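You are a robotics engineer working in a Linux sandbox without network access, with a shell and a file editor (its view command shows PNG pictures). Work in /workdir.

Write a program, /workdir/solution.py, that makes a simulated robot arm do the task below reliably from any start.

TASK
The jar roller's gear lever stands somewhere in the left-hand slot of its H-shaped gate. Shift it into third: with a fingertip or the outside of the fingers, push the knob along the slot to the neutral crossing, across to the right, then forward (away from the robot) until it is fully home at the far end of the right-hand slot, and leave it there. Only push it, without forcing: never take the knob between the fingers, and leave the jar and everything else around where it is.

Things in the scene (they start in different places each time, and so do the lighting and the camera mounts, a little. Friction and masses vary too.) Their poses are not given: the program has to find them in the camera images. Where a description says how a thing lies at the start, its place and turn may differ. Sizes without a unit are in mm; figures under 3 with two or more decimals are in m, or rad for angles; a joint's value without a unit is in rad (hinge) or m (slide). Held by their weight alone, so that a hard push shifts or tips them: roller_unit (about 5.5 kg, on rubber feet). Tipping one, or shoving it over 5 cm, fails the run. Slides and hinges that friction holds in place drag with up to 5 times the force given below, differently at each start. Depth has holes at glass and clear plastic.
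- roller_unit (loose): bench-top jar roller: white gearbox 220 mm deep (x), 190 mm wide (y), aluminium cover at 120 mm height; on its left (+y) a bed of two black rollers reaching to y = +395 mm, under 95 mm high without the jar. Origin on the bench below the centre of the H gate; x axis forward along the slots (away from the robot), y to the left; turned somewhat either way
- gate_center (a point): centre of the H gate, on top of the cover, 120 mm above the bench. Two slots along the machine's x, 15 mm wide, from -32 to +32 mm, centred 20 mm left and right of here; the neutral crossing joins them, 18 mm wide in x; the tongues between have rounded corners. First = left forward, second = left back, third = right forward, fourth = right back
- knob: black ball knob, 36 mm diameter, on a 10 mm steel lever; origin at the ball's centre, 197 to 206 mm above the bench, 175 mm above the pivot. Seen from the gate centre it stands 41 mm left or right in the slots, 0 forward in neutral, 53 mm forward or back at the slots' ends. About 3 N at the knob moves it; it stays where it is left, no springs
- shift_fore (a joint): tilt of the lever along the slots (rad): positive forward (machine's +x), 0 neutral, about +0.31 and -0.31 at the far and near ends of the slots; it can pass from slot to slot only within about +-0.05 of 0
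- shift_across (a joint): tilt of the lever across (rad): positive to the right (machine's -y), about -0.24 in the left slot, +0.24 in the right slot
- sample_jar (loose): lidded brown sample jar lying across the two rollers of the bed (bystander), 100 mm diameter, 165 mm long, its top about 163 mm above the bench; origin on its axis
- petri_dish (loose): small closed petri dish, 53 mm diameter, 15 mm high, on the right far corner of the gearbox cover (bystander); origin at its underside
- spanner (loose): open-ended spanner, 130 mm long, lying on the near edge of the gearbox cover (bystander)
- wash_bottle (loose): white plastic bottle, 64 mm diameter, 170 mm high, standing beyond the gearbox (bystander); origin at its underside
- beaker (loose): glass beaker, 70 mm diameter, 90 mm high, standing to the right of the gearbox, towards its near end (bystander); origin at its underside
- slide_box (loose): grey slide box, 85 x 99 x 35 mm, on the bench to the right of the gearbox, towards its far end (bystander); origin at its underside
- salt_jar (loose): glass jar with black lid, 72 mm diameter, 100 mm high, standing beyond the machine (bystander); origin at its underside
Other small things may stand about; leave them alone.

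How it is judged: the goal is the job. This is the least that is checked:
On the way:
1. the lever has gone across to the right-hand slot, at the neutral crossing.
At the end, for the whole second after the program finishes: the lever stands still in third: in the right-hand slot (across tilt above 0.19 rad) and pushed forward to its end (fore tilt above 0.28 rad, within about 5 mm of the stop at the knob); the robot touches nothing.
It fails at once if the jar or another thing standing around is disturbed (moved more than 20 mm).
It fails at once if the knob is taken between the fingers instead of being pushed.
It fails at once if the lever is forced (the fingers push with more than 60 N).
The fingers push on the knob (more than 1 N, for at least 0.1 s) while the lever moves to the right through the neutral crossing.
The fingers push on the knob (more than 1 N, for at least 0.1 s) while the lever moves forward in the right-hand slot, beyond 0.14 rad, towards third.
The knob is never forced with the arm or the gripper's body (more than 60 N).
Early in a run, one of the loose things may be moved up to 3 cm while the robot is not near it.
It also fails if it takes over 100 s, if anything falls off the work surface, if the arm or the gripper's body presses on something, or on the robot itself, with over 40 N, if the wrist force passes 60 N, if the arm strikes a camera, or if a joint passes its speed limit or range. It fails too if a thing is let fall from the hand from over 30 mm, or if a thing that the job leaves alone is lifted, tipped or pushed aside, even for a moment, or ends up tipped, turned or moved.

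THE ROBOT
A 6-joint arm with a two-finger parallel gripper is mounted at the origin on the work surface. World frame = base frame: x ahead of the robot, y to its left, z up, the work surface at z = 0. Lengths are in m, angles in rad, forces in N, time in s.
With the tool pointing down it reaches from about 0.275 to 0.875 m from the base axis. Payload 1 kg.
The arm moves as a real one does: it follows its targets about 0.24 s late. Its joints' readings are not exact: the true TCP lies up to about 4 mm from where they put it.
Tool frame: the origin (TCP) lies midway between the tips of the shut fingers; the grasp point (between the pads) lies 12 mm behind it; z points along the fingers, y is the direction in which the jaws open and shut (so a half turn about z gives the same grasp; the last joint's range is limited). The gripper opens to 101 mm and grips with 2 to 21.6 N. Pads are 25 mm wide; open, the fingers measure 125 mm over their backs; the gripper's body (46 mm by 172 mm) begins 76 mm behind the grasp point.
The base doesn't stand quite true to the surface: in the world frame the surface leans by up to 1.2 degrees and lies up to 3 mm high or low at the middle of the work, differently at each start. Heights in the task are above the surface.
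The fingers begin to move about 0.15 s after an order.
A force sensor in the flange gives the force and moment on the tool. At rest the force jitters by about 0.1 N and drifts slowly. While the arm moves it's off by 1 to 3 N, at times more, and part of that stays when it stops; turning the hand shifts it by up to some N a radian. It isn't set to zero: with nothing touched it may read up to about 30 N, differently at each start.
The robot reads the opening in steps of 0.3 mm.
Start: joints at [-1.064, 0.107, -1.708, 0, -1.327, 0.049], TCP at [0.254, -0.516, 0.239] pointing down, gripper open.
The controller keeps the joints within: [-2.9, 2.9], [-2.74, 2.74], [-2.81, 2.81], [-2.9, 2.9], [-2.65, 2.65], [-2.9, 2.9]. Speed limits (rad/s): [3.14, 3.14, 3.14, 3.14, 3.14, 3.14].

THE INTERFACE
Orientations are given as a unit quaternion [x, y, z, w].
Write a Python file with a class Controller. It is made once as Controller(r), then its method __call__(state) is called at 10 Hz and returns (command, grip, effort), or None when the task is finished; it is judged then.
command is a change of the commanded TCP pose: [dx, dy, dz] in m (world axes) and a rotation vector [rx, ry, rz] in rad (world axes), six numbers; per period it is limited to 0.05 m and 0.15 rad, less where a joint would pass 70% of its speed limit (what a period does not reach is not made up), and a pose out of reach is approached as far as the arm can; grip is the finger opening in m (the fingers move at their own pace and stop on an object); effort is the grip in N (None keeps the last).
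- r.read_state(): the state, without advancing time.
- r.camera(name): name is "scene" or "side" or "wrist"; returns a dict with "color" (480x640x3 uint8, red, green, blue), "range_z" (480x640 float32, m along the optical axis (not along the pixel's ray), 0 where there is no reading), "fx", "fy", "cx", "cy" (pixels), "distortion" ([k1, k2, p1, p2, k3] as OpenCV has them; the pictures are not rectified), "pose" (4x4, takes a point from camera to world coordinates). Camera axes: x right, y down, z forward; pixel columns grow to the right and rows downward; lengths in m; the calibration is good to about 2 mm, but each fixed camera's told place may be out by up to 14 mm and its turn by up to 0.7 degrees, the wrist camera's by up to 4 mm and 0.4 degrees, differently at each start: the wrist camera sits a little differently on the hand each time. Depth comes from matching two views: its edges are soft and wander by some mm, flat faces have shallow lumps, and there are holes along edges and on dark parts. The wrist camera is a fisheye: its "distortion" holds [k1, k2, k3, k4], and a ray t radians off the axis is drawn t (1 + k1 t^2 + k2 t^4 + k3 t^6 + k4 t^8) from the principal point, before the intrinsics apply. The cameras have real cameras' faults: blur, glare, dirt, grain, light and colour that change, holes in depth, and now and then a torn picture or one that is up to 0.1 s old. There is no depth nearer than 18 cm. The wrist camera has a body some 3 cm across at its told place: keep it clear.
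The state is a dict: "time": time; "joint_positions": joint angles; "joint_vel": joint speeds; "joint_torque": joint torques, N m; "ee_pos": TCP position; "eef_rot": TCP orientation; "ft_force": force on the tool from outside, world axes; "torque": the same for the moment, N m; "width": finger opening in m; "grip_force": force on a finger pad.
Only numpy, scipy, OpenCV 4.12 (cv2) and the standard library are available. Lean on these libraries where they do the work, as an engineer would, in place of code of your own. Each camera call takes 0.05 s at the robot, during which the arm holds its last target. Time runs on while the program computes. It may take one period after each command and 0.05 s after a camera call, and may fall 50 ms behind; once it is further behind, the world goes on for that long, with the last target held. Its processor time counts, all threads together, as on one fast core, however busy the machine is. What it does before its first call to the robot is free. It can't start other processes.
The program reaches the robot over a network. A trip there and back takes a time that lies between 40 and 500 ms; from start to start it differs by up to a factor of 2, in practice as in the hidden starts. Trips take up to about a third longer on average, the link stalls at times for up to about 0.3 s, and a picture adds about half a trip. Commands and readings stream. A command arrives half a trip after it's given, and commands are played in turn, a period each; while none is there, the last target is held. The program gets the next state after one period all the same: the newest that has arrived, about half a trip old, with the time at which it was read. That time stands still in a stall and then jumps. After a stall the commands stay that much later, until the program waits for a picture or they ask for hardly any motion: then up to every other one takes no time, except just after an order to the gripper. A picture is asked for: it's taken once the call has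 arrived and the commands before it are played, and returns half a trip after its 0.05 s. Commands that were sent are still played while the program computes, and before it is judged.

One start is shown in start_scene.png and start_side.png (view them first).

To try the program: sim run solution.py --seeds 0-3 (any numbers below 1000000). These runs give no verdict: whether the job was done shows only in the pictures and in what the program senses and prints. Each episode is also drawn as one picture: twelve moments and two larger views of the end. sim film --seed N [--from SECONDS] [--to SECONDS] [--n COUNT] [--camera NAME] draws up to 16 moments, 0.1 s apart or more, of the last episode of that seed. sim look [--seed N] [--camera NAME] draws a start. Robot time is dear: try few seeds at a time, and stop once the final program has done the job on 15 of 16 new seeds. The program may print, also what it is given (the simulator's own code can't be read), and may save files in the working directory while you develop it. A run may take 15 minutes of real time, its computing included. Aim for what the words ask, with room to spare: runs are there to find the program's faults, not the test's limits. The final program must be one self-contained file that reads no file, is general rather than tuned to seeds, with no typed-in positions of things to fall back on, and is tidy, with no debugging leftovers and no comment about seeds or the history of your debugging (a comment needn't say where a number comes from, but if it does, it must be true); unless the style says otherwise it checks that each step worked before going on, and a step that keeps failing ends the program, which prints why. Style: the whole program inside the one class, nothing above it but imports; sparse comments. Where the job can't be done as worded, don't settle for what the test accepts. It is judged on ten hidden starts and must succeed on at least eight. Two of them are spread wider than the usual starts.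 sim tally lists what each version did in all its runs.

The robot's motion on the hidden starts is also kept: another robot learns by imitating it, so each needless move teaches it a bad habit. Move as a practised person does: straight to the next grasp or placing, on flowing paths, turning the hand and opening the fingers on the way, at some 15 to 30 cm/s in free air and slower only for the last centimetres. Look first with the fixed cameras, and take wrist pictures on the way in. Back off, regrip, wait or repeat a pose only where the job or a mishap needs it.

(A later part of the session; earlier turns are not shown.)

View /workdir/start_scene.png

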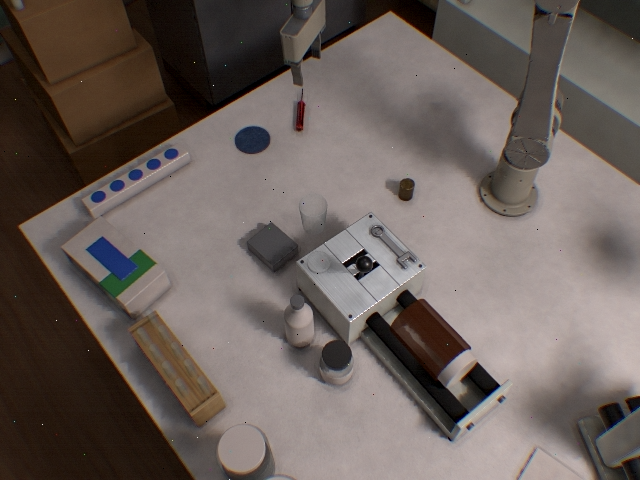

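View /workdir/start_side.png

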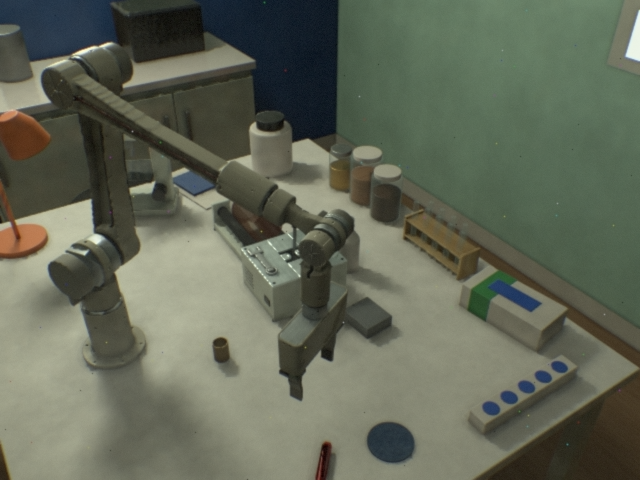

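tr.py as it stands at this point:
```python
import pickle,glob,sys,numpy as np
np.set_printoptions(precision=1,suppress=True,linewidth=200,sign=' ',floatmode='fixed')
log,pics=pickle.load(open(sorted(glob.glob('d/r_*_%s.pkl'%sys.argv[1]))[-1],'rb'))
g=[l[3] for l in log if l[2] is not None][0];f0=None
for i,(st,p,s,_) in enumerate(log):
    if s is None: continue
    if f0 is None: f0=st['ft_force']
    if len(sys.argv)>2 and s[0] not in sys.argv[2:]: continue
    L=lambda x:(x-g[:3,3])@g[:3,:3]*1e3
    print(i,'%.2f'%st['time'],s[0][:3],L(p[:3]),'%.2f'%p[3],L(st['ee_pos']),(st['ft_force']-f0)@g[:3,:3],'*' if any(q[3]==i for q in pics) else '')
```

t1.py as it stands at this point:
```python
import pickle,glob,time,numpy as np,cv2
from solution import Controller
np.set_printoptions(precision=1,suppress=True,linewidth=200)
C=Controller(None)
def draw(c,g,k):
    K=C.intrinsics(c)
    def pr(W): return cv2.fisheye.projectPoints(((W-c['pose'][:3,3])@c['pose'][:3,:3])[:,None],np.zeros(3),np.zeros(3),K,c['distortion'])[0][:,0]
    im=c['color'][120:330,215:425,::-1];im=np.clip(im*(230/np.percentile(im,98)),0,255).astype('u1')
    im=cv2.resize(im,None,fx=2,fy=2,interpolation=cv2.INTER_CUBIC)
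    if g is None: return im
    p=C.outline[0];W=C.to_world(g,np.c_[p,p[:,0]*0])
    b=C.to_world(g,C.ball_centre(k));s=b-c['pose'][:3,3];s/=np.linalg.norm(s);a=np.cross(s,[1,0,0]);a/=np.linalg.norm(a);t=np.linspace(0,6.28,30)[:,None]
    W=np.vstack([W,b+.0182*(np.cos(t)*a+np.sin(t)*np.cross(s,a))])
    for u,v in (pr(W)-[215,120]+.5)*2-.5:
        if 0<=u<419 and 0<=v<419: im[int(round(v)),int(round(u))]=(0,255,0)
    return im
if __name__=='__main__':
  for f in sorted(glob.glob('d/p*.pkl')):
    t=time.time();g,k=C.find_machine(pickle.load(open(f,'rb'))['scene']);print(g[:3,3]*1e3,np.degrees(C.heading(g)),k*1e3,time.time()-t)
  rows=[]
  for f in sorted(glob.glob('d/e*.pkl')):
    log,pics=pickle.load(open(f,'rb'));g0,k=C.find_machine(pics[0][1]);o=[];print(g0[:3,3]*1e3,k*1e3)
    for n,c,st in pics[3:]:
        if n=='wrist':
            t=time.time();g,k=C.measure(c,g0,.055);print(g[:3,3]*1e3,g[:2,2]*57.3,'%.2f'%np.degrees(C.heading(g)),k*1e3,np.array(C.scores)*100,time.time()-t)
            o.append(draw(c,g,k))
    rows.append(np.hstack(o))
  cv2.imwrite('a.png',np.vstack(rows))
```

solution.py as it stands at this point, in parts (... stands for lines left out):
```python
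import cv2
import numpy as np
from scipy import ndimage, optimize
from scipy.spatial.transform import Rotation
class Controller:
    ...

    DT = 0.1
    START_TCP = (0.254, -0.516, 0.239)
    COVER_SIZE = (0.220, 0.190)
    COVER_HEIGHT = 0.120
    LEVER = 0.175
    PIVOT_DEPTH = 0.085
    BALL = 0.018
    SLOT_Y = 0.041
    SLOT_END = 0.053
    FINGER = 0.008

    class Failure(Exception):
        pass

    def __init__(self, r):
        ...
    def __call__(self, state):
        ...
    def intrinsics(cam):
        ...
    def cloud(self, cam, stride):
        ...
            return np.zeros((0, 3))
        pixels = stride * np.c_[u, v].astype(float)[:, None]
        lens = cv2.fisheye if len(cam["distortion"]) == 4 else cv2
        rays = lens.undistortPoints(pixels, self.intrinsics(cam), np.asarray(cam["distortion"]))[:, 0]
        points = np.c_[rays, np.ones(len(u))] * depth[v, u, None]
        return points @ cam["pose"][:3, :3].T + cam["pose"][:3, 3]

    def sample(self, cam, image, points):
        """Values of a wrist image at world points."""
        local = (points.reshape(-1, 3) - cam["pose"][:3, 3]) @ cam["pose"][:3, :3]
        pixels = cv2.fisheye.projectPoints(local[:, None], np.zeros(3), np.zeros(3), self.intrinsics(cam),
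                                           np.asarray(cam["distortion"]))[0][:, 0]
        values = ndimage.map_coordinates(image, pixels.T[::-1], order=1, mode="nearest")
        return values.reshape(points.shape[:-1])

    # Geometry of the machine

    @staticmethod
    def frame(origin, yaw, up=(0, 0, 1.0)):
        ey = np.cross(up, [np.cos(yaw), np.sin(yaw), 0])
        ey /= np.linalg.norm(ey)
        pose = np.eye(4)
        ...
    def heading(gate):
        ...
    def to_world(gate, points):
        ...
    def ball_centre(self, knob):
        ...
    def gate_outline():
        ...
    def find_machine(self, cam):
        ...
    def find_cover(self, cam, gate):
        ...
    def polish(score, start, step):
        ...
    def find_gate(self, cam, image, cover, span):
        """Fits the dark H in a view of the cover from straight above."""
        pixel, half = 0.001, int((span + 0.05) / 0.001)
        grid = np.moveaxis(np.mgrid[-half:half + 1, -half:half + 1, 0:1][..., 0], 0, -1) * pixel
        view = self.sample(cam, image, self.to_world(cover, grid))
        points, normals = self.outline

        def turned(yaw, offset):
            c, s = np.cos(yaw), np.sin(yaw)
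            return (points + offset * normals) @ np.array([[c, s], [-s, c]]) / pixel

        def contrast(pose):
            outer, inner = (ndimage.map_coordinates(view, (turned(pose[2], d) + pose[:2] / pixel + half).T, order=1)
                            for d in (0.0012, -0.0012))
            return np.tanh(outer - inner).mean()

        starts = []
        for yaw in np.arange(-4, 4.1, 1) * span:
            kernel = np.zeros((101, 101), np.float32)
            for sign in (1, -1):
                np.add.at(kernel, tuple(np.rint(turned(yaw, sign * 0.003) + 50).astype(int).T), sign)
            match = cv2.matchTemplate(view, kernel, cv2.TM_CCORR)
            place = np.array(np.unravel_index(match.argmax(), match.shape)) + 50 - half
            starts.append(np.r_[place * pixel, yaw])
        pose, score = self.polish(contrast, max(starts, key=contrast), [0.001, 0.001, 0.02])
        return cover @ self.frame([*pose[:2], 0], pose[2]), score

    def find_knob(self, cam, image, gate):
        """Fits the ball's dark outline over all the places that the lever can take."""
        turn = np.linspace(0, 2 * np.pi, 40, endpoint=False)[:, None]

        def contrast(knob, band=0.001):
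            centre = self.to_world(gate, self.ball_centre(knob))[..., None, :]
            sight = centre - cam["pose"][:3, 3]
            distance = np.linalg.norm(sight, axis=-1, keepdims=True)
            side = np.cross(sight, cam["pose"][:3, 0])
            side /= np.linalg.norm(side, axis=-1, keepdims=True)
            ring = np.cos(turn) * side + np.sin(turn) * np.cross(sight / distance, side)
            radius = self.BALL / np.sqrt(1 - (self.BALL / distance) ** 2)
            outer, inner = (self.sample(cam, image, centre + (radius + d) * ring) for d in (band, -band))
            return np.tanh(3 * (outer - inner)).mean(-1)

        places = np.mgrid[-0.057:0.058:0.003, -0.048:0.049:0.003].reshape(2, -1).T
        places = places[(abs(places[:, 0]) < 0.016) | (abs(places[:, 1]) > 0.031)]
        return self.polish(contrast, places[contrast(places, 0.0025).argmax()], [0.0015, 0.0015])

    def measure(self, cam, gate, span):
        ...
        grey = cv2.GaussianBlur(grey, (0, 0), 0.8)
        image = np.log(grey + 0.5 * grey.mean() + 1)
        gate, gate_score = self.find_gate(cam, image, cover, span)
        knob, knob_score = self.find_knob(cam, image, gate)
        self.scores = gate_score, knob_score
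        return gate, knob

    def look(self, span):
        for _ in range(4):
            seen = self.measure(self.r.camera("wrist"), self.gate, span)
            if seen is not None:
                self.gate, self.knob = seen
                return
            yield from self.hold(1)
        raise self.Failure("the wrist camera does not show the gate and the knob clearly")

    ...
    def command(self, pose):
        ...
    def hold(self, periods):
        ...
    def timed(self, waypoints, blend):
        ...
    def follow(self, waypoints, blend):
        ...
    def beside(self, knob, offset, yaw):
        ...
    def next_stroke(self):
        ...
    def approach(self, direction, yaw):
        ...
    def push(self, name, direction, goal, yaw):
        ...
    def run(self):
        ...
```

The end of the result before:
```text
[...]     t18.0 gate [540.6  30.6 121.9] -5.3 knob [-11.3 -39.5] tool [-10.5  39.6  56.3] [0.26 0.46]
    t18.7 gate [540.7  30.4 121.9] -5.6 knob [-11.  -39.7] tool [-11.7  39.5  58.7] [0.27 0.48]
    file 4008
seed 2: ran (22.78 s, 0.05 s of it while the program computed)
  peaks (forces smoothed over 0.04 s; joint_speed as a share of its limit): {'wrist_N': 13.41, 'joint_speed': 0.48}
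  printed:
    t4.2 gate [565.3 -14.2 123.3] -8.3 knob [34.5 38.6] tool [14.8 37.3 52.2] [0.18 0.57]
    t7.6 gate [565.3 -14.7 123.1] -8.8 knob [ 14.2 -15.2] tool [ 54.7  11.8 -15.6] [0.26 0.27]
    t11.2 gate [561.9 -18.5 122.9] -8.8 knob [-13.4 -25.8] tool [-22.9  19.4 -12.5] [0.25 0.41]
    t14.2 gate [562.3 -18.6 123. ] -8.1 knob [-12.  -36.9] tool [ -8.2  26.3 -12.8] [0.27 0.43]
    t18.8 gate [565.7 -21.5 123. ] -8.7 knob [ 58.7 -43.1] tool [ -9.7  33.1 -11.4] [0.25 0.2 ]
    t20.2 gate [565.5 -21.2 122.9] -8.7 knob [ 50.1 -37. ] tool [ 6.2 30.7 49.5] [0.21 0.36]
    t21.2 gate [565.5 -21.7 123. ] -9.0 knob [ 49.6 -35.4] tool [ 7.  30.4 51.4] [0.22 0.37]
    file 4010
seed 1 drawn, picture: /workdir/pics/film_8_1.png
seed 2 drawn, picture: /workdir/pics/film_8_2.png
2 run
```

```bash
cd /workdir; python tr.py 4008; cat > sh.py <<'E'
import pickle,glob,sys,numpy as np,cv2
from t1 import draw
rows=[]
for a in sys.argv[1:]:
    log,pics=pickle.load(open(sorted(glob.glob('d/r_*_%s.pkl'%a))[-1],'rb'))
    o=[cv2.resize(draw(p[1],*(p[4] or (None,None))),(320,320),interpolation=cv2.INTER_AREA) for p in pics if p[0]=='wrist']
    o=(o+[o[0]*0]*6)[:6]
    rows.append(np.hstack(o))
cv2.imwrite('a.png',np.vstack(rows))
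E
python sh.py 4008 4010
```

View /workdir/a.png

```text
32 3.49 neu [  69.1   45.3  135.4] -1.65 [  53.1   15.8  141.7] [ 0.0  0.0  0.0] *
33 3.99 neu [  68.4   42.6  125.1] -1.66 [  69.0   45.5  138.5] [-0.9  0.3  1.5] 
34 4.09 neu [  67.9   40.5  111.1] -1.67 [  69.3   45.9  138.5] [-0.6  0.6  1.1] 
35 4.19 neu [ 67.9  39.9  96.8] -1.67 [  69.5   46.1  138.5] [-0.7  0.2  1.3] 
36 4.31 neu [ 67.2  40.0  84.0] -1.67 [  70.2   46.3  138.0] [-0.1  0.3  1.5] 
37 4.39 neu [ 64.1  40.0  75.3] -1.67 [  70.4   46.1  135.4] [-0.7  0.6  3.2] 
38 4.50 neu [ 59.2  40.0  71.3] -1.67 [  69.4   43.8  125.2] [-0.1  1.2  3.0] 
39 4.60 neu [ 53.6  40.0  70.5] -1.67 [  68.3   42.0  112.9] [ 0.6  0.2  2.7] 
40 4.69 neu [ 47.9  40.0  71.0] -1.67 [  68.0   41.0  102.7] [ 0.6 -0.4  1.0] 
41 4.80 neu [ 42.4  40.0  71.5] -1.67 [ 67.4  40.5  91.2] [-0.1  0.6  2.4] 
42 4.89 neu [ 37.8  40.0  71.9] -1.67 [ 65.1  40.0  82.0] [ 0.0  0.5  1.2] 
43 5.00 neu [ 34.4  40.0  72.2] -1.67 [ 61.2  39.4  74.5] [-0.6 -0.2  2.0] 
44 5.11 neu [ 32.1  40.0  72.3] -1.67 [ 56.2  39.7  71.9] [ 0.2  0.8  1.6] 
45 5.20 neu [ 30.4  40.0  72.3] -1.67 [ 51.8  39.9  71.9] [-0.1  0.7  1.6] 
46 5.29 neu [ 28.9  40.0  72.3] -1.67 [ 48.7  40.1  72.4] [ 1.6 -0.1  0.3] 
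47 5.39 neu [ 27.4  40.0  72.4] -1.67 [ 46.3  40.2  73.0] [ 4.7  0.1 -1.1] 
48 5.49 neu [ 26.4  40.0  72.4] -1.67 [ 42.7  40.4  73.7] [ 5.8  0.6 -0.3] 
49 5.59 neu [ 26.0  40.0  72.4] -1.67 [ 40.0  40.5  74.4] [ 5.7  1.1  0.1] 
50 5.69 neu [ 26.0  40.0  72.4] -1.67 [ 37.7  40.7  74.8] [ 5.4  0.6  0.2] 
51 5.80 neu [ 26.0  40.0  72.4] -1.67 [ 35.8  40.8  75.0] [ 5.8  0.6  0.6] 
52 5.89 neu [ 26.0  40.0  72.4] -1.67 [ 34.5  40.8  75.3] [ 5.4  0.9  0.4] 
53 6.01 neu [ 26.0  40.0  72.4] -1.67 [ 33.1  40.9  75.5] [ 5.2  0.8  1.0] 
54 6.10 neu [ 26.0  40.0  72.4] -1.67 [ 32.5  40.8  75.6] [ 5.4  1.0  1.1] 
55 6.20 neu [ 26.0  40.0  72.4] -1.67 [ 32.2  40.9  75.7] [ 5.3  1.1  1.1] 
56 6.29 neu [ 26.0  40.0  72.4] -1.67 [ 32.0  40.9  75.7] [ 5.3  1.1  0.9] 
57 6.38 neu [ 26.0  40.0  72.4] -1.67 [ 31.9  40.9  75.7] [ 5.1  1.0  0.8] 
58 6.47 neu [ 27.2  39.7  72.4] -1.67 [ 31.9  40.9  75.7] [ 5.4  1.0  1.0] *
59 7.04 neu [ 30.8  39.1  72.4] -1.67 [ 31.9  40.9  75.7] [ 5.3  1.0  1.0] 
60 7.14 neu [ 34.9  38.3  72.5] -1.67 [ 31.9  40.9  75.7] [ 5.4  0.9  1.0] 
61 7.26 neu [ 36.2  37.8  72.7] -1.67 [ 31.9  40.9  75.7] [ 5.3  1.0  1.0] 
62 7.33 neu [ 34.3  37.7  72.8] -1.67 [ 31.9  40.9  75.7] [ 5.4  1.0  1.0] 
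63 7.44 neu [ 31.8  37.7  72.9] -1.67 [ 32.3  40.9  75.7] [ 4.4  0.9  1.7] 
64 7.54 neu [ 30.0  37.7  73.0] -1.67 [ 33.1  40.8  75.5] [ 2.9  1.2  2.4] 
65 7.64 neu [ 28.6  37.7  73.0] -1.67 [ 34.2  40.7  75.2] [ 2.1  1.9  3.8] 
66 7.76 neu [ 27.2  37.7  73.0] -1.67 [ 34.3  39.0  73.2] [ 2.3  0.5  4.3] 
67 7.85 neu [ 26.1  37.7  73.0] -1.67 [ 34.1  38.7  72.9] [ 1.8  1.7  3.1] 
68 7.95 neu [ 25.8  37.7  73.0] -1.67 [ 33.7  38.7  73.0] [ 3.4  1.8  3.3] 
69 8.06 neu [ 25.8  37.7  73.0] -1.67 [ 32.9  38.7  73.1] [ 3.8  3.0  2.8] 
70 8.13 neu [ 25.8  37.7  73.0] -1.67 [ 32.3  38.6  73.2] [ 5.2  2.9  2.4] 
71 8.24 neu [ 25.8  37.7  73.0] -1.67 [ 31.7  38.7  73.3] [ 5.7  3.1  1.7] 
72 8.36 neu [ 25.8  37.7  73.0] -1.67 [ 30.4  38.8  73.5] [ 5.7  2.5  1.9] 
73 8.46 neu [ 25.8  37.7  73.0] -1.67 [ 29.8  38.7  73.6] [ 5.6  2.8  1.9] 
74 8.56 neu [ 25.8  37.7  73.0] -1.67 [ 29.4  38.8  73.7] [ 5.6  2.7  1.9] 
75 8.66 neu [ 25.8  37.7  73.0] -1.67 [ 29.3  38.8  73.7] [ 5.5  2.8  2.0] 
76 8.75 neu [ 25.8  37.7  73.0] -1.67 [ 29.2  38.8  73.7] [ 5.7  2.9  2.1] 
77 8.85 acr [ 25.4  37.1  73.1] -1.63 [ 29.2  38.8  73.7] [ 5.7  3.0  2.0] *
78 9.41 acr [ 24.3  35.2  73.3] -1.53 [ 29.2  38.8  73.7] [ 5.6  3.0  2.3] 
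79 9.51 acr [ 22.9  32.7  73.6] -1.39 [ 29.2  38.8  73.7] [ 5.5  2.9  2.1] 
80 9.60 acr [ 21.5  30.2  73.9] -1.25 [ 29.2  38.8  73.8] [ 5.7  3.0  2.2] 
81 9.70 acr [ 20.0  27.7  74.1] -1.11 [ 29.1  38.9  73.7] [ 6.2  3.2  2.5] 
82 9.78 acr [ 18.6  25.2  74.4] -0.98 [ 28.8  39.1  73.8] [ 6.0  3.1  2.5] 
83 9.86 acr [ 17.2  22.7  74.7] -0.84 [ 28.3  39.4  73.8] [ 6.9  4.4  1.8] 
84 9.97 acr [ 15.7  20.2  75.0] -0.70 [ 27.2  40.1  74.0] [ 6.9  7.3  1.2] 
85 10.07 acr [ 14.3  17.7  75.2] -0.56 [ 26.3  38.6  74.9] [ 9.0  7.9  2.4] 
86 10.17 acr [ 12.8  15.2  75.5] -0.42 [ 25.5  36.8  75.8] [ 8.4  9.2  4.0] 
87 10.30 acr [ 11.4  12.7  75.8] -0.28 [ 24.2  33.8  77.2] [ 11.7   8.7   3.8] 
88 10.41 acr [  9.9   9.7  75.9] -0.17 [ 23.1  31.3  78.2] [ 10.6  10.1   4.1] 
89 10.50 acr [  8.0   5.4  75.7] -0.11 [ 21.8  28.9  78.5] [ 11.8  11.2   3.9] 
90 10.58 acr [  6.0   0.3  75.2] -0.10 [ 20.8  26.9  79.1] [ 11.4  12.9   4.4] 
91 10.69 acr [ 4.2 -4.2 74.5] -0.10 [ 19.6  24.2  79.9] [ 11.3  11.9   5.2] 
92 10.79 acr [ 2.9 -7.5 74.0] -0.10 [ 17.9  21.3  79.9] [ 10.9  14.8   4.9] 
93 10.89 acr [ 2.0 -9.8 73.6] -0.10 [ 16.5  18.5  80.1] [ 11.4  14.9   4.6] 
94 11.01 acr [  1.3 -11.5  73.2] -0.10 [ 14.5  14.3  80.4] [ 11.2  14.9   5.3] 
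95 11.08 acr [  0.8 -12.9  72.9] -0.10 [ 13.5  11.0  80.5] [ 10.3  15.1   6.9] 
96 11.18 acr [  0.2 -14.2  72.6] -0.10 [ 13.0   6.7  80.6] [ 12.4  15.9   6.0] 
97 11.30 acr [ -0.1 -15.2  72.4] -0.10 [ 12.6   2.1  80.8] [ 13.2  16.0   5.6] 
98 11.41 acr [ -0.3 -15.6  72.3] -0.10 [11.8 -1.5 80.7] [ 14.1  15.3   5.3] 
99 11.51 acr [ -0.3 -15.6  72.3] -0.10 [11.0 -4.2 80.6] [ 14.2  14.3   5.9] 
100 11.60 acr [ -0.3 -15.6  72.3] -0.10 [10.3 -6.1 80.5] [ 13.0  14.7   6.5] 
101 11.71 acr [ -0.3 -15.6  72.3] -0.10 [ 9.5 -8.0 80.3] [ 13.2  13.8   6.6] 
102 11.80 acr [ -0.3 -15.6  72.3] -0.10 [ 8.8 -9.3 80.2] [ 12.8  14.3   7.0] 
103 11.88 acr [ -0.3 -15.6  72.3] -0.10 [  8.4 -10.0  80.1] [ 12.6  14.1   7.5] 
104 11.95 acr [ -0.3 -15.6  72.3] -0.10 [  8.2 -10.4  80.0] [ 12.8  13.7   7.5] 
105 12.07 acr [ -0.3 -15.6  72.3] -0.10 [  8.1 -10.7  80.0] [ 12.8  13.9   7.3] 
106 12.15 acr [ -0.3 -15.6  72.3] -0.10 [  8.0 -10.7  80.0] [ 12.7  13.9   7.4] 
107 12.30 acr [  2.2 -14.3  72.7] -0.10 [  8.0 -10.8  80.0] [ 12.7  14.1   7.7] *
108 12.82 acr [ 8.3 -9.5 73.8] -0.10 [  8.0 -10.8  80.0] [ 12.8  13.9   7.7] 
109 12.93 acr [11.9 -1.4 74.6] -0.10 [  8.0 -10.7  80.0] [ 12.6  14.0   7.6] 
110 13.03 acr [  8.1   7.1  74.7] -0.10 [  8.0 -10.8  80.0] [ 12.7  14.0   7.7] 
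111 13.11 acr [-0.7 12.7 74.8] -0.10 [  8.0 -10.8  80.0] [ 12.4  14.0   7.9] 
112 13.24 acr [-10.2  13.0  74.8] -0.10 [  8.7 -10.6  79.2] [ 11.0  12.3   7.3] 
113 13.34 acr [-16.1   8.7  74.8] -0.10 [ 8.8 -8.8 76.8] [ 9.9  9.5  4.1] 
114 13.43 acr [-17.1   3.1  74.8] -0.10 [ 5.3 -4.6 72.4] [ 6.9  9.0  1.4] 
115 13.54 acr [-15.3  -1.6  74.5] -0.10 [  3.3   1.7  69.6] [ 5.7  8.8  0.9] 
116 13.62 acr [-12.8  -5.2  74.0] -0.10 [  2.5   6.2  72.1] [ 5.6  8.7  1.3] 
117 13.74 acr [-10.8  -7.8  73.6] -0.10 [-5.1 10.3 73.3] [ 6.5  9.1  1.8] 
118 13.82 acr [-9.4 -9.6 73.3] -0.10 [-9.8 10.1 73.8] [ 6.7  8.8  0.6] 
119 13.93 acr [ -8.3 -11.0  73.0] -0.10 [-14.0   7.2  74.6] [  5.4  10.0   1.3] 
120 14.05 acr [ -7.5 -12.1  72.7] -0.10 [-14.7   2.2  74.3] [ 5.7  9.2  2.2] 
121 14.13 acr [ -6.6 -13.2  72.5] -0.10 [-13.9  -1.2  74.0] [ 5.5  9.7  1.4] 
122 14.25 acr [ -6.0 -14.0  72.3] -0.10 [-13.0  -2.1  73.9] [  4.0  13.6   4.3] 
123 14.30 acr [ -5.8 -14.3  72.2] -0.10 [-12.4  -2.2  74.0] [  3.2  15.3   3.9] 
124 14.45 acr [ -5.8 -14.3  72.2] -0.10 [-11.5  -5.2  73.7] [  1.0  15.4   5.1] 
125 14.55 acr [ -5.8 -14.3  72.2] -0.10 [-10.7  -6.6  73.3] [  1.6  15.6   5.3] 
126 14.62 acr [ -5.8 -14.3  72.2] -0.10 [-10.4  -7.7  73.2] [  1.5  15.4   5.5] 
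127 14.74 acr [ -5.8 -14.3  72.2] -0.10 [-9.4 -8.9 72.8] [  1.6  14.7   5.7] 
128 14.83 acr [ -5.8 -14.3  72.2] -0.10 [-9.0 -9.5 72.6] [  1.7  15.1   5.5] 
129 14.92 acr [ -5.8 -14.3  72.2] -0.10 [-8.8 -9.7 72.6] [  1.2  15.3   5.4] 
130 15.05 acr [ -5.8 -14.3  72.2] -0.10 [ -8.6 -10.0  72.5] [  1.3  15.1   5.2] 
131 15.11 acr [ -5.8 -14.3  72.2] -0.10 [ -8.6 -10.0  72.4] [  1.5  14.6   5.2] 
132 15.25 acr [ -6.9 -14.7  72.3] -0.07 [ -8.6 -10.0  72.5] [  1.4  14.9   5.1] *
133 15.81 acr [-10.3 -15.9  72.4] 0.04 [ -8.6 -10.1  72.4] [  1.5  14.9   5.4] 
134 15.90 acr [-14.8 -17.6  72.5] 0.17 [ -8.6 -10.0  72.4] [  1.5  14.8   5.3] 
135 16.00 acr [-19.3 -19.2  72.6] 0.31 [ -8.6 -10.1  72.5] [  1.4  14.6   5.2] 
136 16.07 acr [-23.8 -20.9  72.8] 0.45 [ -8.6 -10.1  72.5] [  1.2  14.5   5.0] 
137 16.21 acr [-28.3 -22.5  72.9] 0.59 [ -9.1 -10.3  72.4] [  1.3  15.4   4.3] 
138 16.27 acr [-32.8 -24.1  73.0] 0.72 [-10.0 -10.8  72.4] [  2.9  16.8   3.7] 
139 16.41 acr [-37.3 -25.8  73.2] 0.86 [-12.7 -12.2  72.2] [  5.2  16.9   1.6] 
140 16.50 acr [-41.9 -27.4  73.3] 1.00 [-14.9 -13.3  72.0] [  5.8  17.3   0.1] 
141 16.61 acr [-46.4 -29.1  73.4] 1.14 [-19.1 -15.0  72.0] [ 6.4 18.1 -0.2] 
142 16.67 acr [-50.9 -30.7  73.6] 1.27 [-22.3 -16.3  72.1] [  4.7  17.1   0.7] 
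143 16.81 acr [-54.8 -32.1  76.4] 1.39 [-29.9 -21.2  72.2] [  2.3  17.4   0.7] 
144 16.91 acr [-57.0 -32.9  87.0] 1.46 [-34.4 -25.4  72.5] [  2.8  14.3   1.2] 
145 16.96 acr [-57.8 -33.1 104.5] 1.47 [-36.4 -26.8  72.7] [  2.3  14.5   3.3] 
146 17.11 acr [-58.0 -33.1 124.1] 1.47 [-43.2 -29.3  73.1] [  0.1  15.5   1.2] 
147 17.21 acr [-58.2 -33.1 138.8] 1.47 [-47.8 -30.9  73.6] [-1.5 16.2  0.0] 
148 17.29 acr [-58.3 -33.1 143.7] 1.47 [-51.2 -32.1  75.4] [-1.1 14.8  0.4] 
149 17.41 acr [-58.3 -33.1 143.7] 1.47 [-55.2 -33.4  82.6] [-2.8 14.4 -0.1] 
150 17.50 acr [-58.3 -33.1 143.7] 1.47 [-57.3 -34.0  93.1] [-2.6 15.6 -0.3] 
151 17.58 acr [-58.3 -33.1 143.7] 1.47 [-57.5 -34.1 106.7] [-3.2 15.6  0.6] *
```

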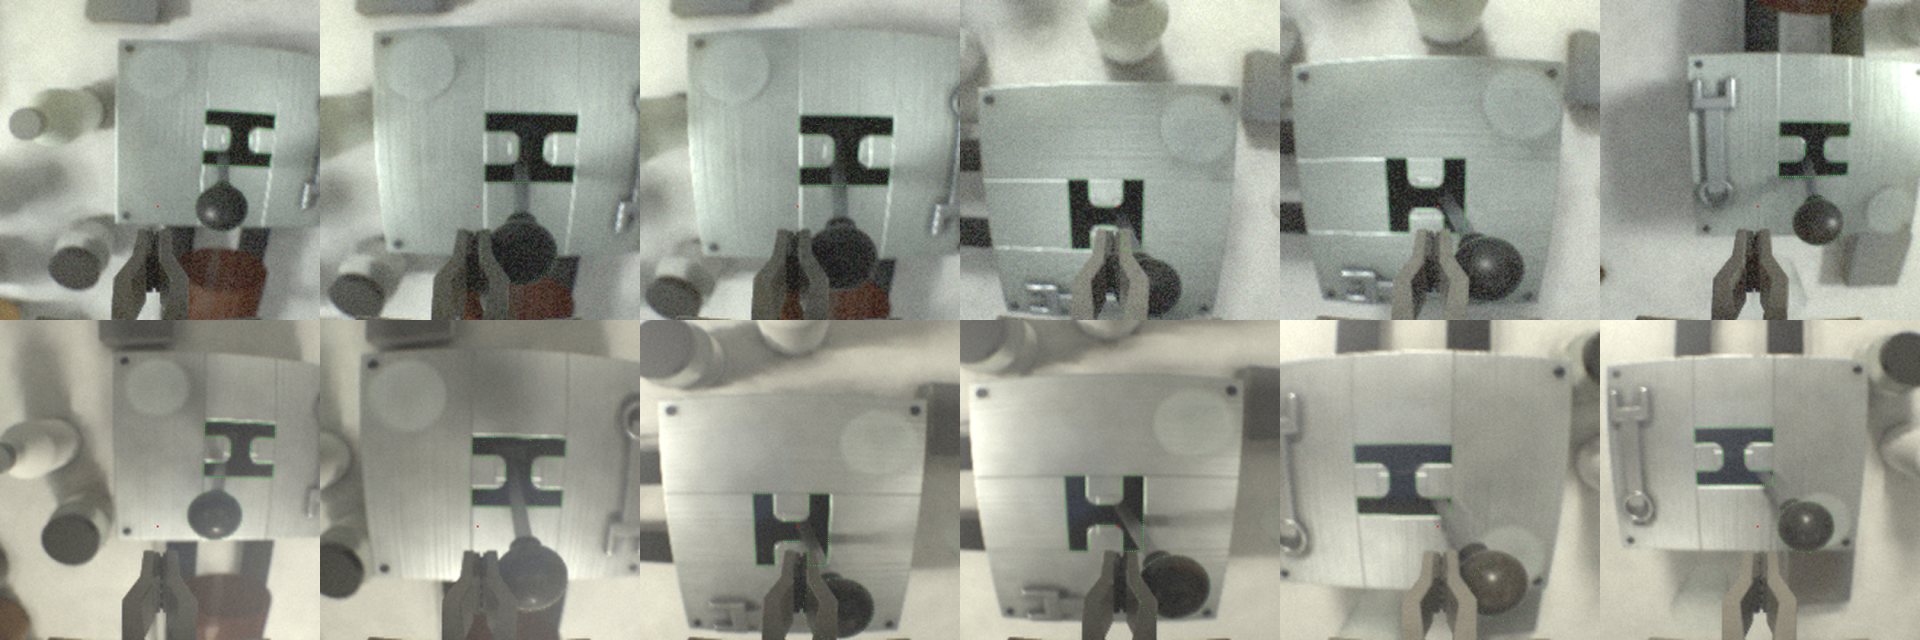

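```bash
cd /workdir; cat > z.py <<'E'
import pickle,glob,sys,numpy as np,cv2
from t1 import draw
rows=[]
for a in sys.argv[1:]:
    log,pics=pickle.load(open(sorted(glob.glob('d/r_*_%s.pkl'%a))[-1],'rb'))
    o=[cv2.resize(draw(p[1],*(p[4] or (None,None)))[220:420,150:370],None,fx=1.7,fy=1.7) for p in pics if p[0]=='wrist'][:5]
    rows.append(np.hstack(o))
cv2.imwrite('a.png',np.vstack(rows))
E
python z.py 4008 4010; python tr.py 4010 forward;python tr.py 4010 neutral
```

View /workdir/a.png

```text
115 13.59 for [ -2.0 -17.0  72.1] -0.15 [ -6.1 -15.3  72.4] [-3.9 10.5  4.1] *
116 14.28 for [ -1.2 -10.5  72.3] -0.10 [ -6.1 -15.3  72.4] [-3.5 10.8  4.0] 
117 14.38 for [-4.3 -4.4 72.4] 0.01 [ -6.1 -15.3  72.4] [-3.5 10.7  4.2] 
118 14.47 for [-10.9  -1.3  72.4] 0.14 [ -6.1 -15.3  72.4] [-3.4 10.8  4.1] 
119 14.52 for [-18.2  -0.3  72.4] 0.28 [ -6.1 -15.3  72.4] [-3.5 10.9  4.0] 
120 14.59 for [-25.7  -1.0  72.4] 0.42 [ -6.1 -15.3  72.3] [-3.5 10.9  4.1] 
121 14.74 for [-32.9  -3.4  72.4] 0.56 [ -5.2 -15.2  72.1] [-2.9 10.0  3.4] 
122 14.86 for [-39.4  -7.3  72.4] 0.70 [ -3.6 -15.0  71.4] [-1.3  7.7  1.0] 
123 14.97 for [-44.9 -12.5  72.4] 0.84 [ -2.5 -13.3  70.7] [-0.9  4.2  0.8] 
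124 15.07 for [-49.0 -18.8  72.4] 0.98 [-4.7 -8.0 71.6] [ 1.0  5.1  0.3] 
125 15.15 for [-51.6 -25.8  72.4] 1.12 [-8.4 -5.8 71.6] [ 0.9  6.4  0.3] 
126 15.25 for [-51.9 -33.0  72.5] 1.26 [-14.9  -3.9  71.5] [-1.7  6.9 -0.8] 
127 15.33 for [-49.4 -38.7  72.5] 1.37 [-20.4  -3.8  71.8] [-0.5  7.3  1.0] 
128 15.48 for [-44.5 -41.2  72.5] 1.42 [-30.8  -5.9  72.1] [-1.2  5.9  0.9] 
129 15.58 for [-38.6 -41.5  72.6] 1.43 [-37.0  -9.5  72.2] [-1.1  6.9 -0.1] 
130 15.66 for [-32.6 -41.5  72.8] 1.43 [-41.1 -12.9  72.3] [-0.4  7.6  0.1] 
131 15.76 for [-26.7 -41.5  72.9] 1.43 [-45.5 -18.6  72.4] [-1.6  8.7  1.1] 
132 15.88 for [-20.7 -41.5  72.7] 1.43 [-48.6 -26.2  72.5] [-2.5  7.1  0.6] 
133 15.98 for [-14.7 -41.5  72.4] 1.43 [-48.9 -33.1  72.5] [-2.2  5.7 -0.1] 
134 16.03 for [ -8.8 -41.5  71.8] 1.43 [-48.4 -35.7  72.4] [-2.4  5.4  0.4] 
135 16.08 for [ -2.8 -41.4  71.0] 1.43 [-47.6 -37.9  72.2] [-3.6  6.9  0.2] 
136 16.27 for [  3.0 -41.4  70.0] 1.43 [-39.4 -41.8  72.0] [-3.0  5.9 -0.2] 
137 16.38 for [  8.6 -41.4  68.9] 1.43 [-34.6 -42.3  72.2] [-6.1  5.4  2.1] 
138 16.42 for [ 13.2 -41.4  67.9] 1.43 [-33.8 -42.3  72.3] [-7.0  5.6  2.7] 
139 16.52 for [ 16.4 -41.4  67.0] 1.43 [-27.3 -42.5  73.1] [-7.9  4.0  4.3] 
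140 16.63 for [ 18.8 -41.4  66.4] 1.43 [-18.5 -42.6  73.5] [-8.4  4.8  4.4] 
141 16.78 for [ 20.8 -41.4  65.8] 1.43 [ -9.8 -41.3  70.9] [-8.4  4.7  3.7] 
142 16.79 for [ 22.4 -41.4  65.3] 1.43 [ -9.3 -41.3  70.8] [-7.9  4.7  4.0] 
143 16.94 for [ 23.9 -41.4  64.9] 1.43 [  0.2 -41.1  69.7] [-7.2  5.2  4.2] 
144 17.04 for [ 25.3 -41.4  64.4] 1.43 [  5.6 -41.1  68.7] [-7.3  5.4  4.2] 
145 17.13 for [ 26.4 -41.4  64.1] 1.43 [ 10.1 -41.0  67.8] [-7.5  5.5  3.2] 
146 17.27 for [ 26.7 -41.4  64.0] 1.43 [ 14.8 -40.9  66.5] [-6.7  5.8  3.7] 
147 17.38 for [ 26.7 -41.4  64.0] 1.43 [ 17.5 -40.9  65.7] [-7.3  6.2  3.6] 
148 17.48 for [ 26.7 -41.4  64.0] 1.43 [ 19.6 -40.9  65.2] [-6.6  5.7  2.7] 
149 17.57 for [ 26.7 -41.4  64.0] 1.43 [ 21.4 -40.8  64.8] [-6.4  6.1  2.9] 
150 17.67 for [ 26.7 -41.4  64.0] 1.43 [ 22.8 -40.8  64.3] [-7.1  5.8  2.7] 
151 17.77 for [ 26.7 -41.4  64.0] 1.43 [ 24.3 -40.8  63.8] [-6.8  5.9  1.3] 
152 17.88 for [ 26.7 -41.4  64.0] 1.43 [ 25.4 -40.8  63.3] [-6.9  6.2  2.9] 
153 17.98 for [ 26.7 -41.4  64.0] 1.43 [ 26.0 -40.8  63.3] [-7.0  6.1  2.0] 
154 18.07 for [ 26.7 -41.4  64.0] 1.43 [ 26.1 -40.8  63.1] [-6.8  6.4  2.6] 
155 18.18 for [ 25.5 -42.9  63.5] 1.43 [ 26.2 -40.8  63.1] [-6.9  6.3  2.5] *
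156 18.85 for [ 22.5 -46.6  64.9] 1.42 [ 26.3 -41.2  62.7] [-7.0  7.1  1.3] 
157 18.95 for [ 20.2 -49.3  74.2] 1.42 [ 26.3 -41.4  62.5] [-7.1  7.3  0.6] 
158 18.97 for [ 19.6 -49.8  91.5] 1.42 [ 26.2 -41.4  62.4] [-7.1  7.3  0.7] 
159 19.13 for [ 19.6 -49.5 111.4] 1.42 [ 26.3 -41.4  62.5] [-7.3  7.1  0.3] 
160 19.25 for [ 19.6 -49.2 126.2] 1.42 [ 26.3 -41.4  62.5] [-7.4  7.1  0.2] 
161 19.38 for [ 19.6 -49.2 131.2] 1.42 [ 26.3 -41.4  62.6] [-7.2  7.9 -0.8] 
162 19.46 for [ 19.6 -49.2 131.2] 1.42 [ 26.0 -41.5  62.6] [-6.2  8.9 -1.7] 
163 19.56 for [ 19.6 -49.2 131.2] 1.42 [ 25.0 -44.5  64.1] [-4.4  7.6 -2.8] 
164 19.68 for [ 19.6 -49.2 131.2] 1.42 [ 24.1 -49.1  74.2] [-2.8  5.4 -1.1] *
32 3.62 neu [  73.3   53.0  131.7] -1.73 [  48.7   10.3  139.9] [ 0.0  0.0  0.0] *
33 4.25 neu [  74.7   46.8  123.3] -1.72 [  72.5   54.4  134.1] [-0.1  1.3  0.2] 
34 4.39 neu [  76.1   41.0  111.2] -1.72 [  72.7   54.8  134.1] [ 0.1  1.2  0.3] 
35 4.43 neu [ 76.5  39.1  97.7] -1.72 [  72.7   54.9  134.1] [ 0.3  1.4  0.3] 
36 4.53 neu [ 75.9  38.9  84.7] -1.72 [  72.8   55.1  134.1] [ 0.1  1.6  0.5] 
37 4.66 neu [ 73.2  38.7  75.2] -1.72 [  72.9   55.2  134.0] [ 0.2  1.5  0.7] 
38 4.73 neu [ 68.6  38.6  70.4] -1.72 [  73.7   55.1  133.5] [ 0.8  1.9  1.2] 
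39 4.73 neu [ 63.1  38.6  69.3] -1.72 [  73.7   55.1  133.5] [ 0.8  1.9  1.2] 
40 4.98 neu [ 57.5  38.6  69.8] -1.72 [  75.8   44.6  115.2] [ 0.0  1.1 -1.6] 
41 5.06 neu [ 51.9  38.6  70.7] -1.72 [  75.8   42.1  107.2] [-0.0  1.2 -0.5] 
42 5.16 neu [ 46.3  38.6  71.4] -1.72 [  75.7   40.2  100.1] [-0.2  1.2  0.2] 
43 5.28 neu [ 41.1  38.6  72.0] -1.72 [ 77.2  39.8  94.4] [ 0.8  2.0  1.3] 
44 5.38 neu [ 36.9  38.6  72.3] -1.72 [ 74.7  39.2  83.4] [ 0.1  2.4 -0.9] 
45 5.48 neu [ 34.0  38.6  72.5] -1.72 [ 71.0  38.3  74.9] [-0.1  2.1 -0.3] 
46 5.58 neu [ 31.8  38.6  72.6] -1.72 [ 66.7  38.2  71.0] [-0.7  2.4  0.4] 
47 5.67 neu [ 30.2  38.6  72.6] -1.72 [ 62.7  38.4  70.5] [ 1.2  1.4 -0.2] 
48 5.78 neu [ 28.8  38.6  72.7] -1.72 [ 59.8  38.6  71.1] [ 3.4  1.0 -0.2] 
49 5.89 neu [ 27.4  38.6  72.7] -1.72 [ 54.6  39.0  72.5] [ 5.2  1.0 -0.7] 
50 5.96 neu [ 26.4  38.6  72.7] -1.72 [ 50.8  39.2  73.4] [ 4.0  2.2 -0.5] 
51 6.06 neu [ 26.0  38.6  72.7] -1.72 [ 45.6  39.4  74.4] [ 4.4  1.8  1.7] 
52 6.09 neu [ 26.0  38.6  72.7] -1.72 [ 44.0  39.5  74.7] [ 4.3  2.1  1.4] 
53 6.29 neu [ 26.0  38.6  72.7] -1.72 [ 37.1  39.8  75.8] [ 5.5  2.5  3.8] 
54 6.38 neu [ 26.0  38.6  72.7] -1.72 [ 35.3  39.9  76.0] [ 5.2  3.3  4.8] 
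55 6.47 neu [ 26.0  38.6  72.7] -1.72 [ 32.8  39.5  75.2] [ 5.2  3.4  4.9] 
56 6.59 neu [ 26.0  38.6  72.7] -1.72 [ 28.9  38.6  72.4] [ 4.8  2.3  4.0] 
57 6.69 neu [ 26.0  38.6  72.7] -1.72 [ 27.3  38.6  72.0] [ 4.8  2.5  3.7] 
58 6.79 neu [ 26.0  38.6  72.7] -1.72 [ 26.6  38.6  72.1] [ 5.2  2.8  4.0] 
59 6.89 neu [ 26.0  38.6  72.7] -1.72 [ 26.3  38.6  72.2] [ 5.3  2.5  4.6]
```

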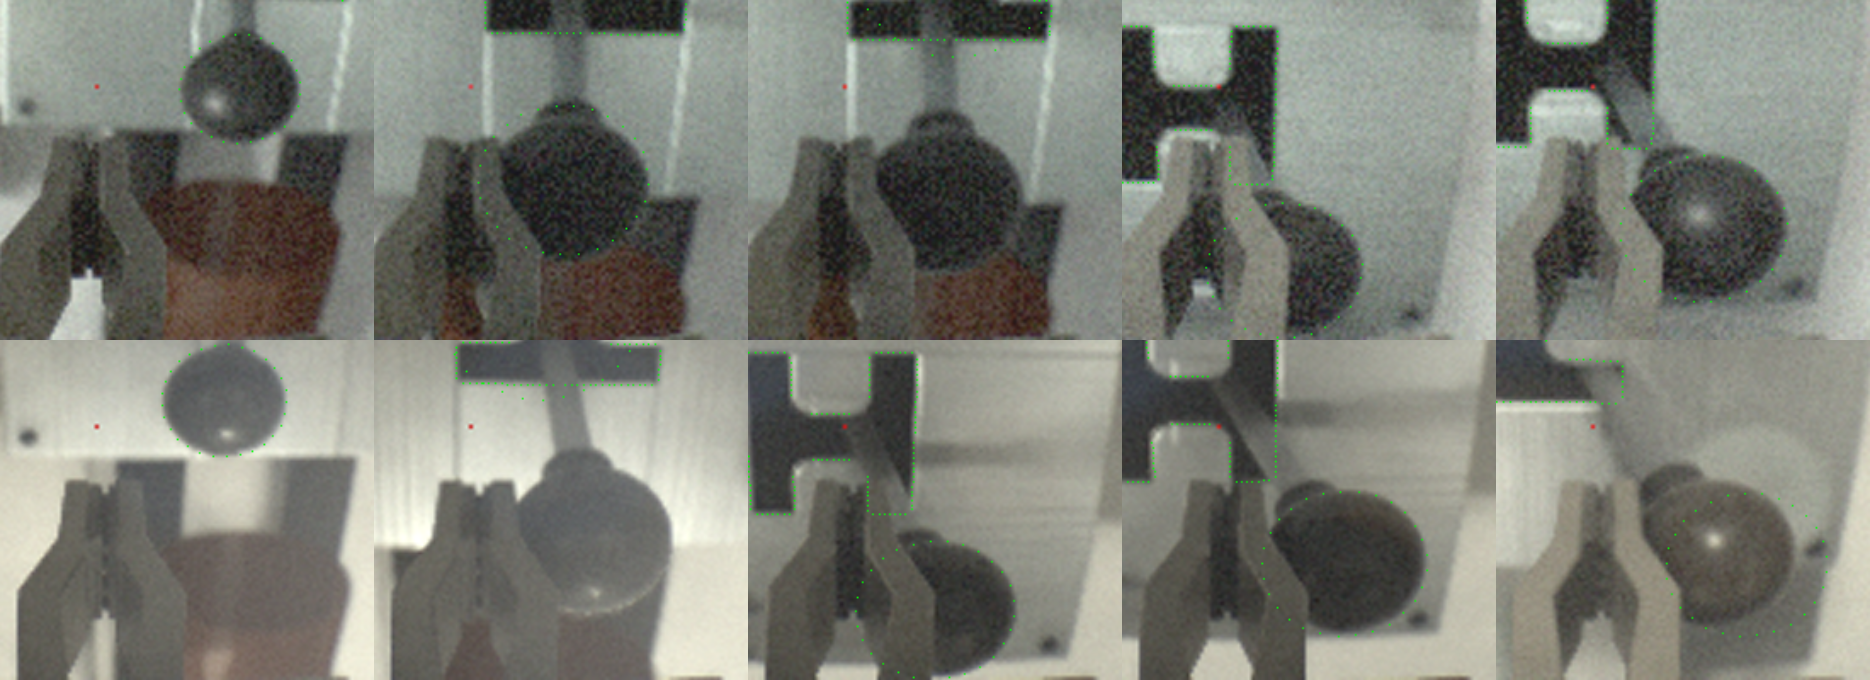

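```bash
cd /workdir; python - <<'E'
s=open('solution.py').read()
a=s.index("    def sample(self");b=s.index("    # Geometry of the machine")
s=s[:a]+'''    def project(self, cam, points):
        """(row, column) of world points in a wrist picture, stacked along the first axis."""
        local = (points.reshape(-1, 3) - cam["pose"][:3, 3]) @ cam["pose"][:3, :3]
        pixels = cv2.fisheye.projectPoints(local[:, None], np.zeros(3), np.zeros(3), self.intrinsics(cam),
                                           np.asarray(cam["distortion"]))[0][:, 0]
        return pixels.T[::-1].reshape(2, *points.shape[:-1])

    @staticmethod
    def edge_field(image):
        """Edge strength against its surroundings, with twice the edge's direction as the phase."""
        gx, gy = (cv2.Sobel(image, cv2.CV_32F, *order, scale=1 / 8) for order in ((1, 0), (0, 1)))
        energy = cv2.GaussianBlur((gx * gx + gy * gy).sum(2), (0, 0), 3)
        field = ((gy - 1j * gx) ** 2).sum(2) / (energy + 2 * np.median(energy[150:330, 220:420]))
        return field / np.sqrt(abs(field) + 0.3)

'''+s[b:]
s=s.replace('''        view = self.sample(cam, image, self.to_world(cover, grid))
''','''        view = ndimage.map_coordinates(image, self.project(cam, self.to_world(cover, grid)), order=1)
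''')
a=s.index("    def find_knob(self");b=s.index("    def look(self")
s=s[:a]+'''    def lever_outline(self, knob, eye):
        """Silhouettes of ball, collar and lever, as curves in the gate frame seen from eye."""
        def unit(v):
            return v / np.linalg.norm(v, axis=-1, keepdims=True)

        centre = self.ball_centre(knob)[..., None, :]
        down = unit([0, 0, -self.PIVOT_DEPTH] - centre)
        sight = centre - eye
        side = unit(np.cross(sight, down))
        below = unit(np.cross(side, sight))
        radius = self.BALL / np.sqrt(1 - self.BALL ** 2 / (sight ** 2).sum(-1, keepdims=True))
        turn = np.linspace(0.45, 2 * np.pi - 0.45, 44)[:, None]
        ball = centre + radius * (np.cos(turn) * below + np.sin(turn) * side)
        turn = np.linspace(-1.1, 1.1, 8)[:, None]
        collar = centre + self.COLLAR[1] * down + self.COLLAR[0] * (np.cos(turn) * np.cross(side, down) * np.sign(
            (np.cross(side, down) * below).sum(-1, keepdims=True)) + np.sin(turn) * side)
        shaft = centre + np.linspace(0.05, 0.09, 7)[:, None] * down
        return ball, collar, shaft + 0.005 * side, shaft - 0.005 * side

    def find_knob(self, cam, image, gate, expected, span):
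        """Fits the lever's outline to the edges in the picture, within span of the expected place."""
        field = self.edge_field(image)
        eye = (cam["pose"][:3, 3] - gate[:3, 3]) @ gate[:3, :3]

        def agreement(knob):
            votes = []
            for curve in self.lever_outline(knob, eye):
                pixels = self.project(cam, self.to_world(gate, curve))
                along = np.gradient(pixels[1] + 1j * pixels[0], axis=-1)
                edges = ndimage.map_coordinates(field, pixels, order=1)
                votes.append((edges * np.conj(along / abs(along)) ** 2).real)
            return np.concatenate(votes, -1).mean(-1)

        places = np.mgrid[-0.056:0.057:0.0015, -0.048:0.049:0.0015].reshape(2, -1).T
        in_gate = (abs(places[:, 0]) < 0.018) | (abs(places[:, 1]) > 0.031)
        places = places[in_gate & (np.linalg.norm(places - expected, axis=1) < span)]
        return self.polish(agreement, places[agreement(places).argmax()], [0.001, 0.001])

    def measure(self, cam, span, expected):
        """Gate frame and knob place from one wrist picture, or None if they are not clearly seen."""
        cover = self.find_cover(cam, self.gate)
        if cover is None:
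            return None
        colour = cv2.GaussianBlur(cam["color"].astype(np.float32), (0, 0), 1.0)
        image = np.log(colour + 0.5 * colour.mean() + 1)
        gate, gate_score = self.find_gate(cam, image.mean(2), cover, span)
        knob, knob_score = self.find_knob(cam, image, gate, expected, 1)
        self.scores = gate_score, knob_score
        return gate, knob

'''+s[b:]
s=s.replace("    BALL = 0.018\n","    BALL = 0.018\n    COLLAR = (0.008, 0.028)\n")
open('solution.py','w').write(s)
s=open('t1.py').read()
s=s.replace("    W=np.vstack([W,b+.0182*(np.cos(t)*a+np.sin(t)*np.cross(s,a))])","    W=np.vstack([W]+[C.to_world(g,x) for x in C.lever_outline(k,(c['pose'][:3,3]-g[:3,3])@g[:3,:3])])")
open('t1.py','w').write(s)
E
cat > t2.py <<'E'
import pickle,glob,sys,time,numpy as np,cv2
from t1 import draw,C
rows=[]
for a in sys.argv[1:]:
    log,pics=pickle.load(open(sorted(glob.glob('d/r_*_%s.pkl'%a))[-1],'rb'));o=[]
    for p in pics:
        if p[0]!='wrist' or p[4] is None: continue
        C.gate=p[4][0];t=time.time();g,k=C.measure(p[1],.015,np.zeros(2));print(k*1e3,np.array(C.scores)*100,time.time()-t)
        o.append(cv2.resize(draw(p[1],g,k)[160:420,130:370],None,fx=1.3,fy=1.3))
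    rows.append(np.hstack((o+[o[0]*0]*6)[:6]))
cv2.imwrite('a.png',np.vstack(rows))
E
python t2.py 4008 4010
```

View /workdir/a.png

```text
[26. 40.] [28.  87.5] 0.20510315895080566
[12.  42.2] [33.6 60.2] 0.15209245681762695
[ 9.1 42.6] [33.4 66.2] 0.14737868309020996
[-11.5 -25.7] [29.6 64.1] 0.14846062660217285
[-11.4 -33.5] [32.1 87.2] 0.14931321144104004
[-10.6 -40.4] [24.2 91.7] 0.14530324935913086
[34.4 38.2] [ 16.5 102.2] 0.14301848411560059
[ 1.  41.3] [23.6 89.1] 0.13429474830627441
[-13.4 -26.3] [23. 66.] 0.1268751621246338
[-11.5 -36.7] [24.1 90.3] 0.11573028564453125
[ 48.7 -36.3] [22.9 60.3] 0.12265706062316895
[ 50.2 -36.8] [18.8 75.2] 0.12303042411804199
```

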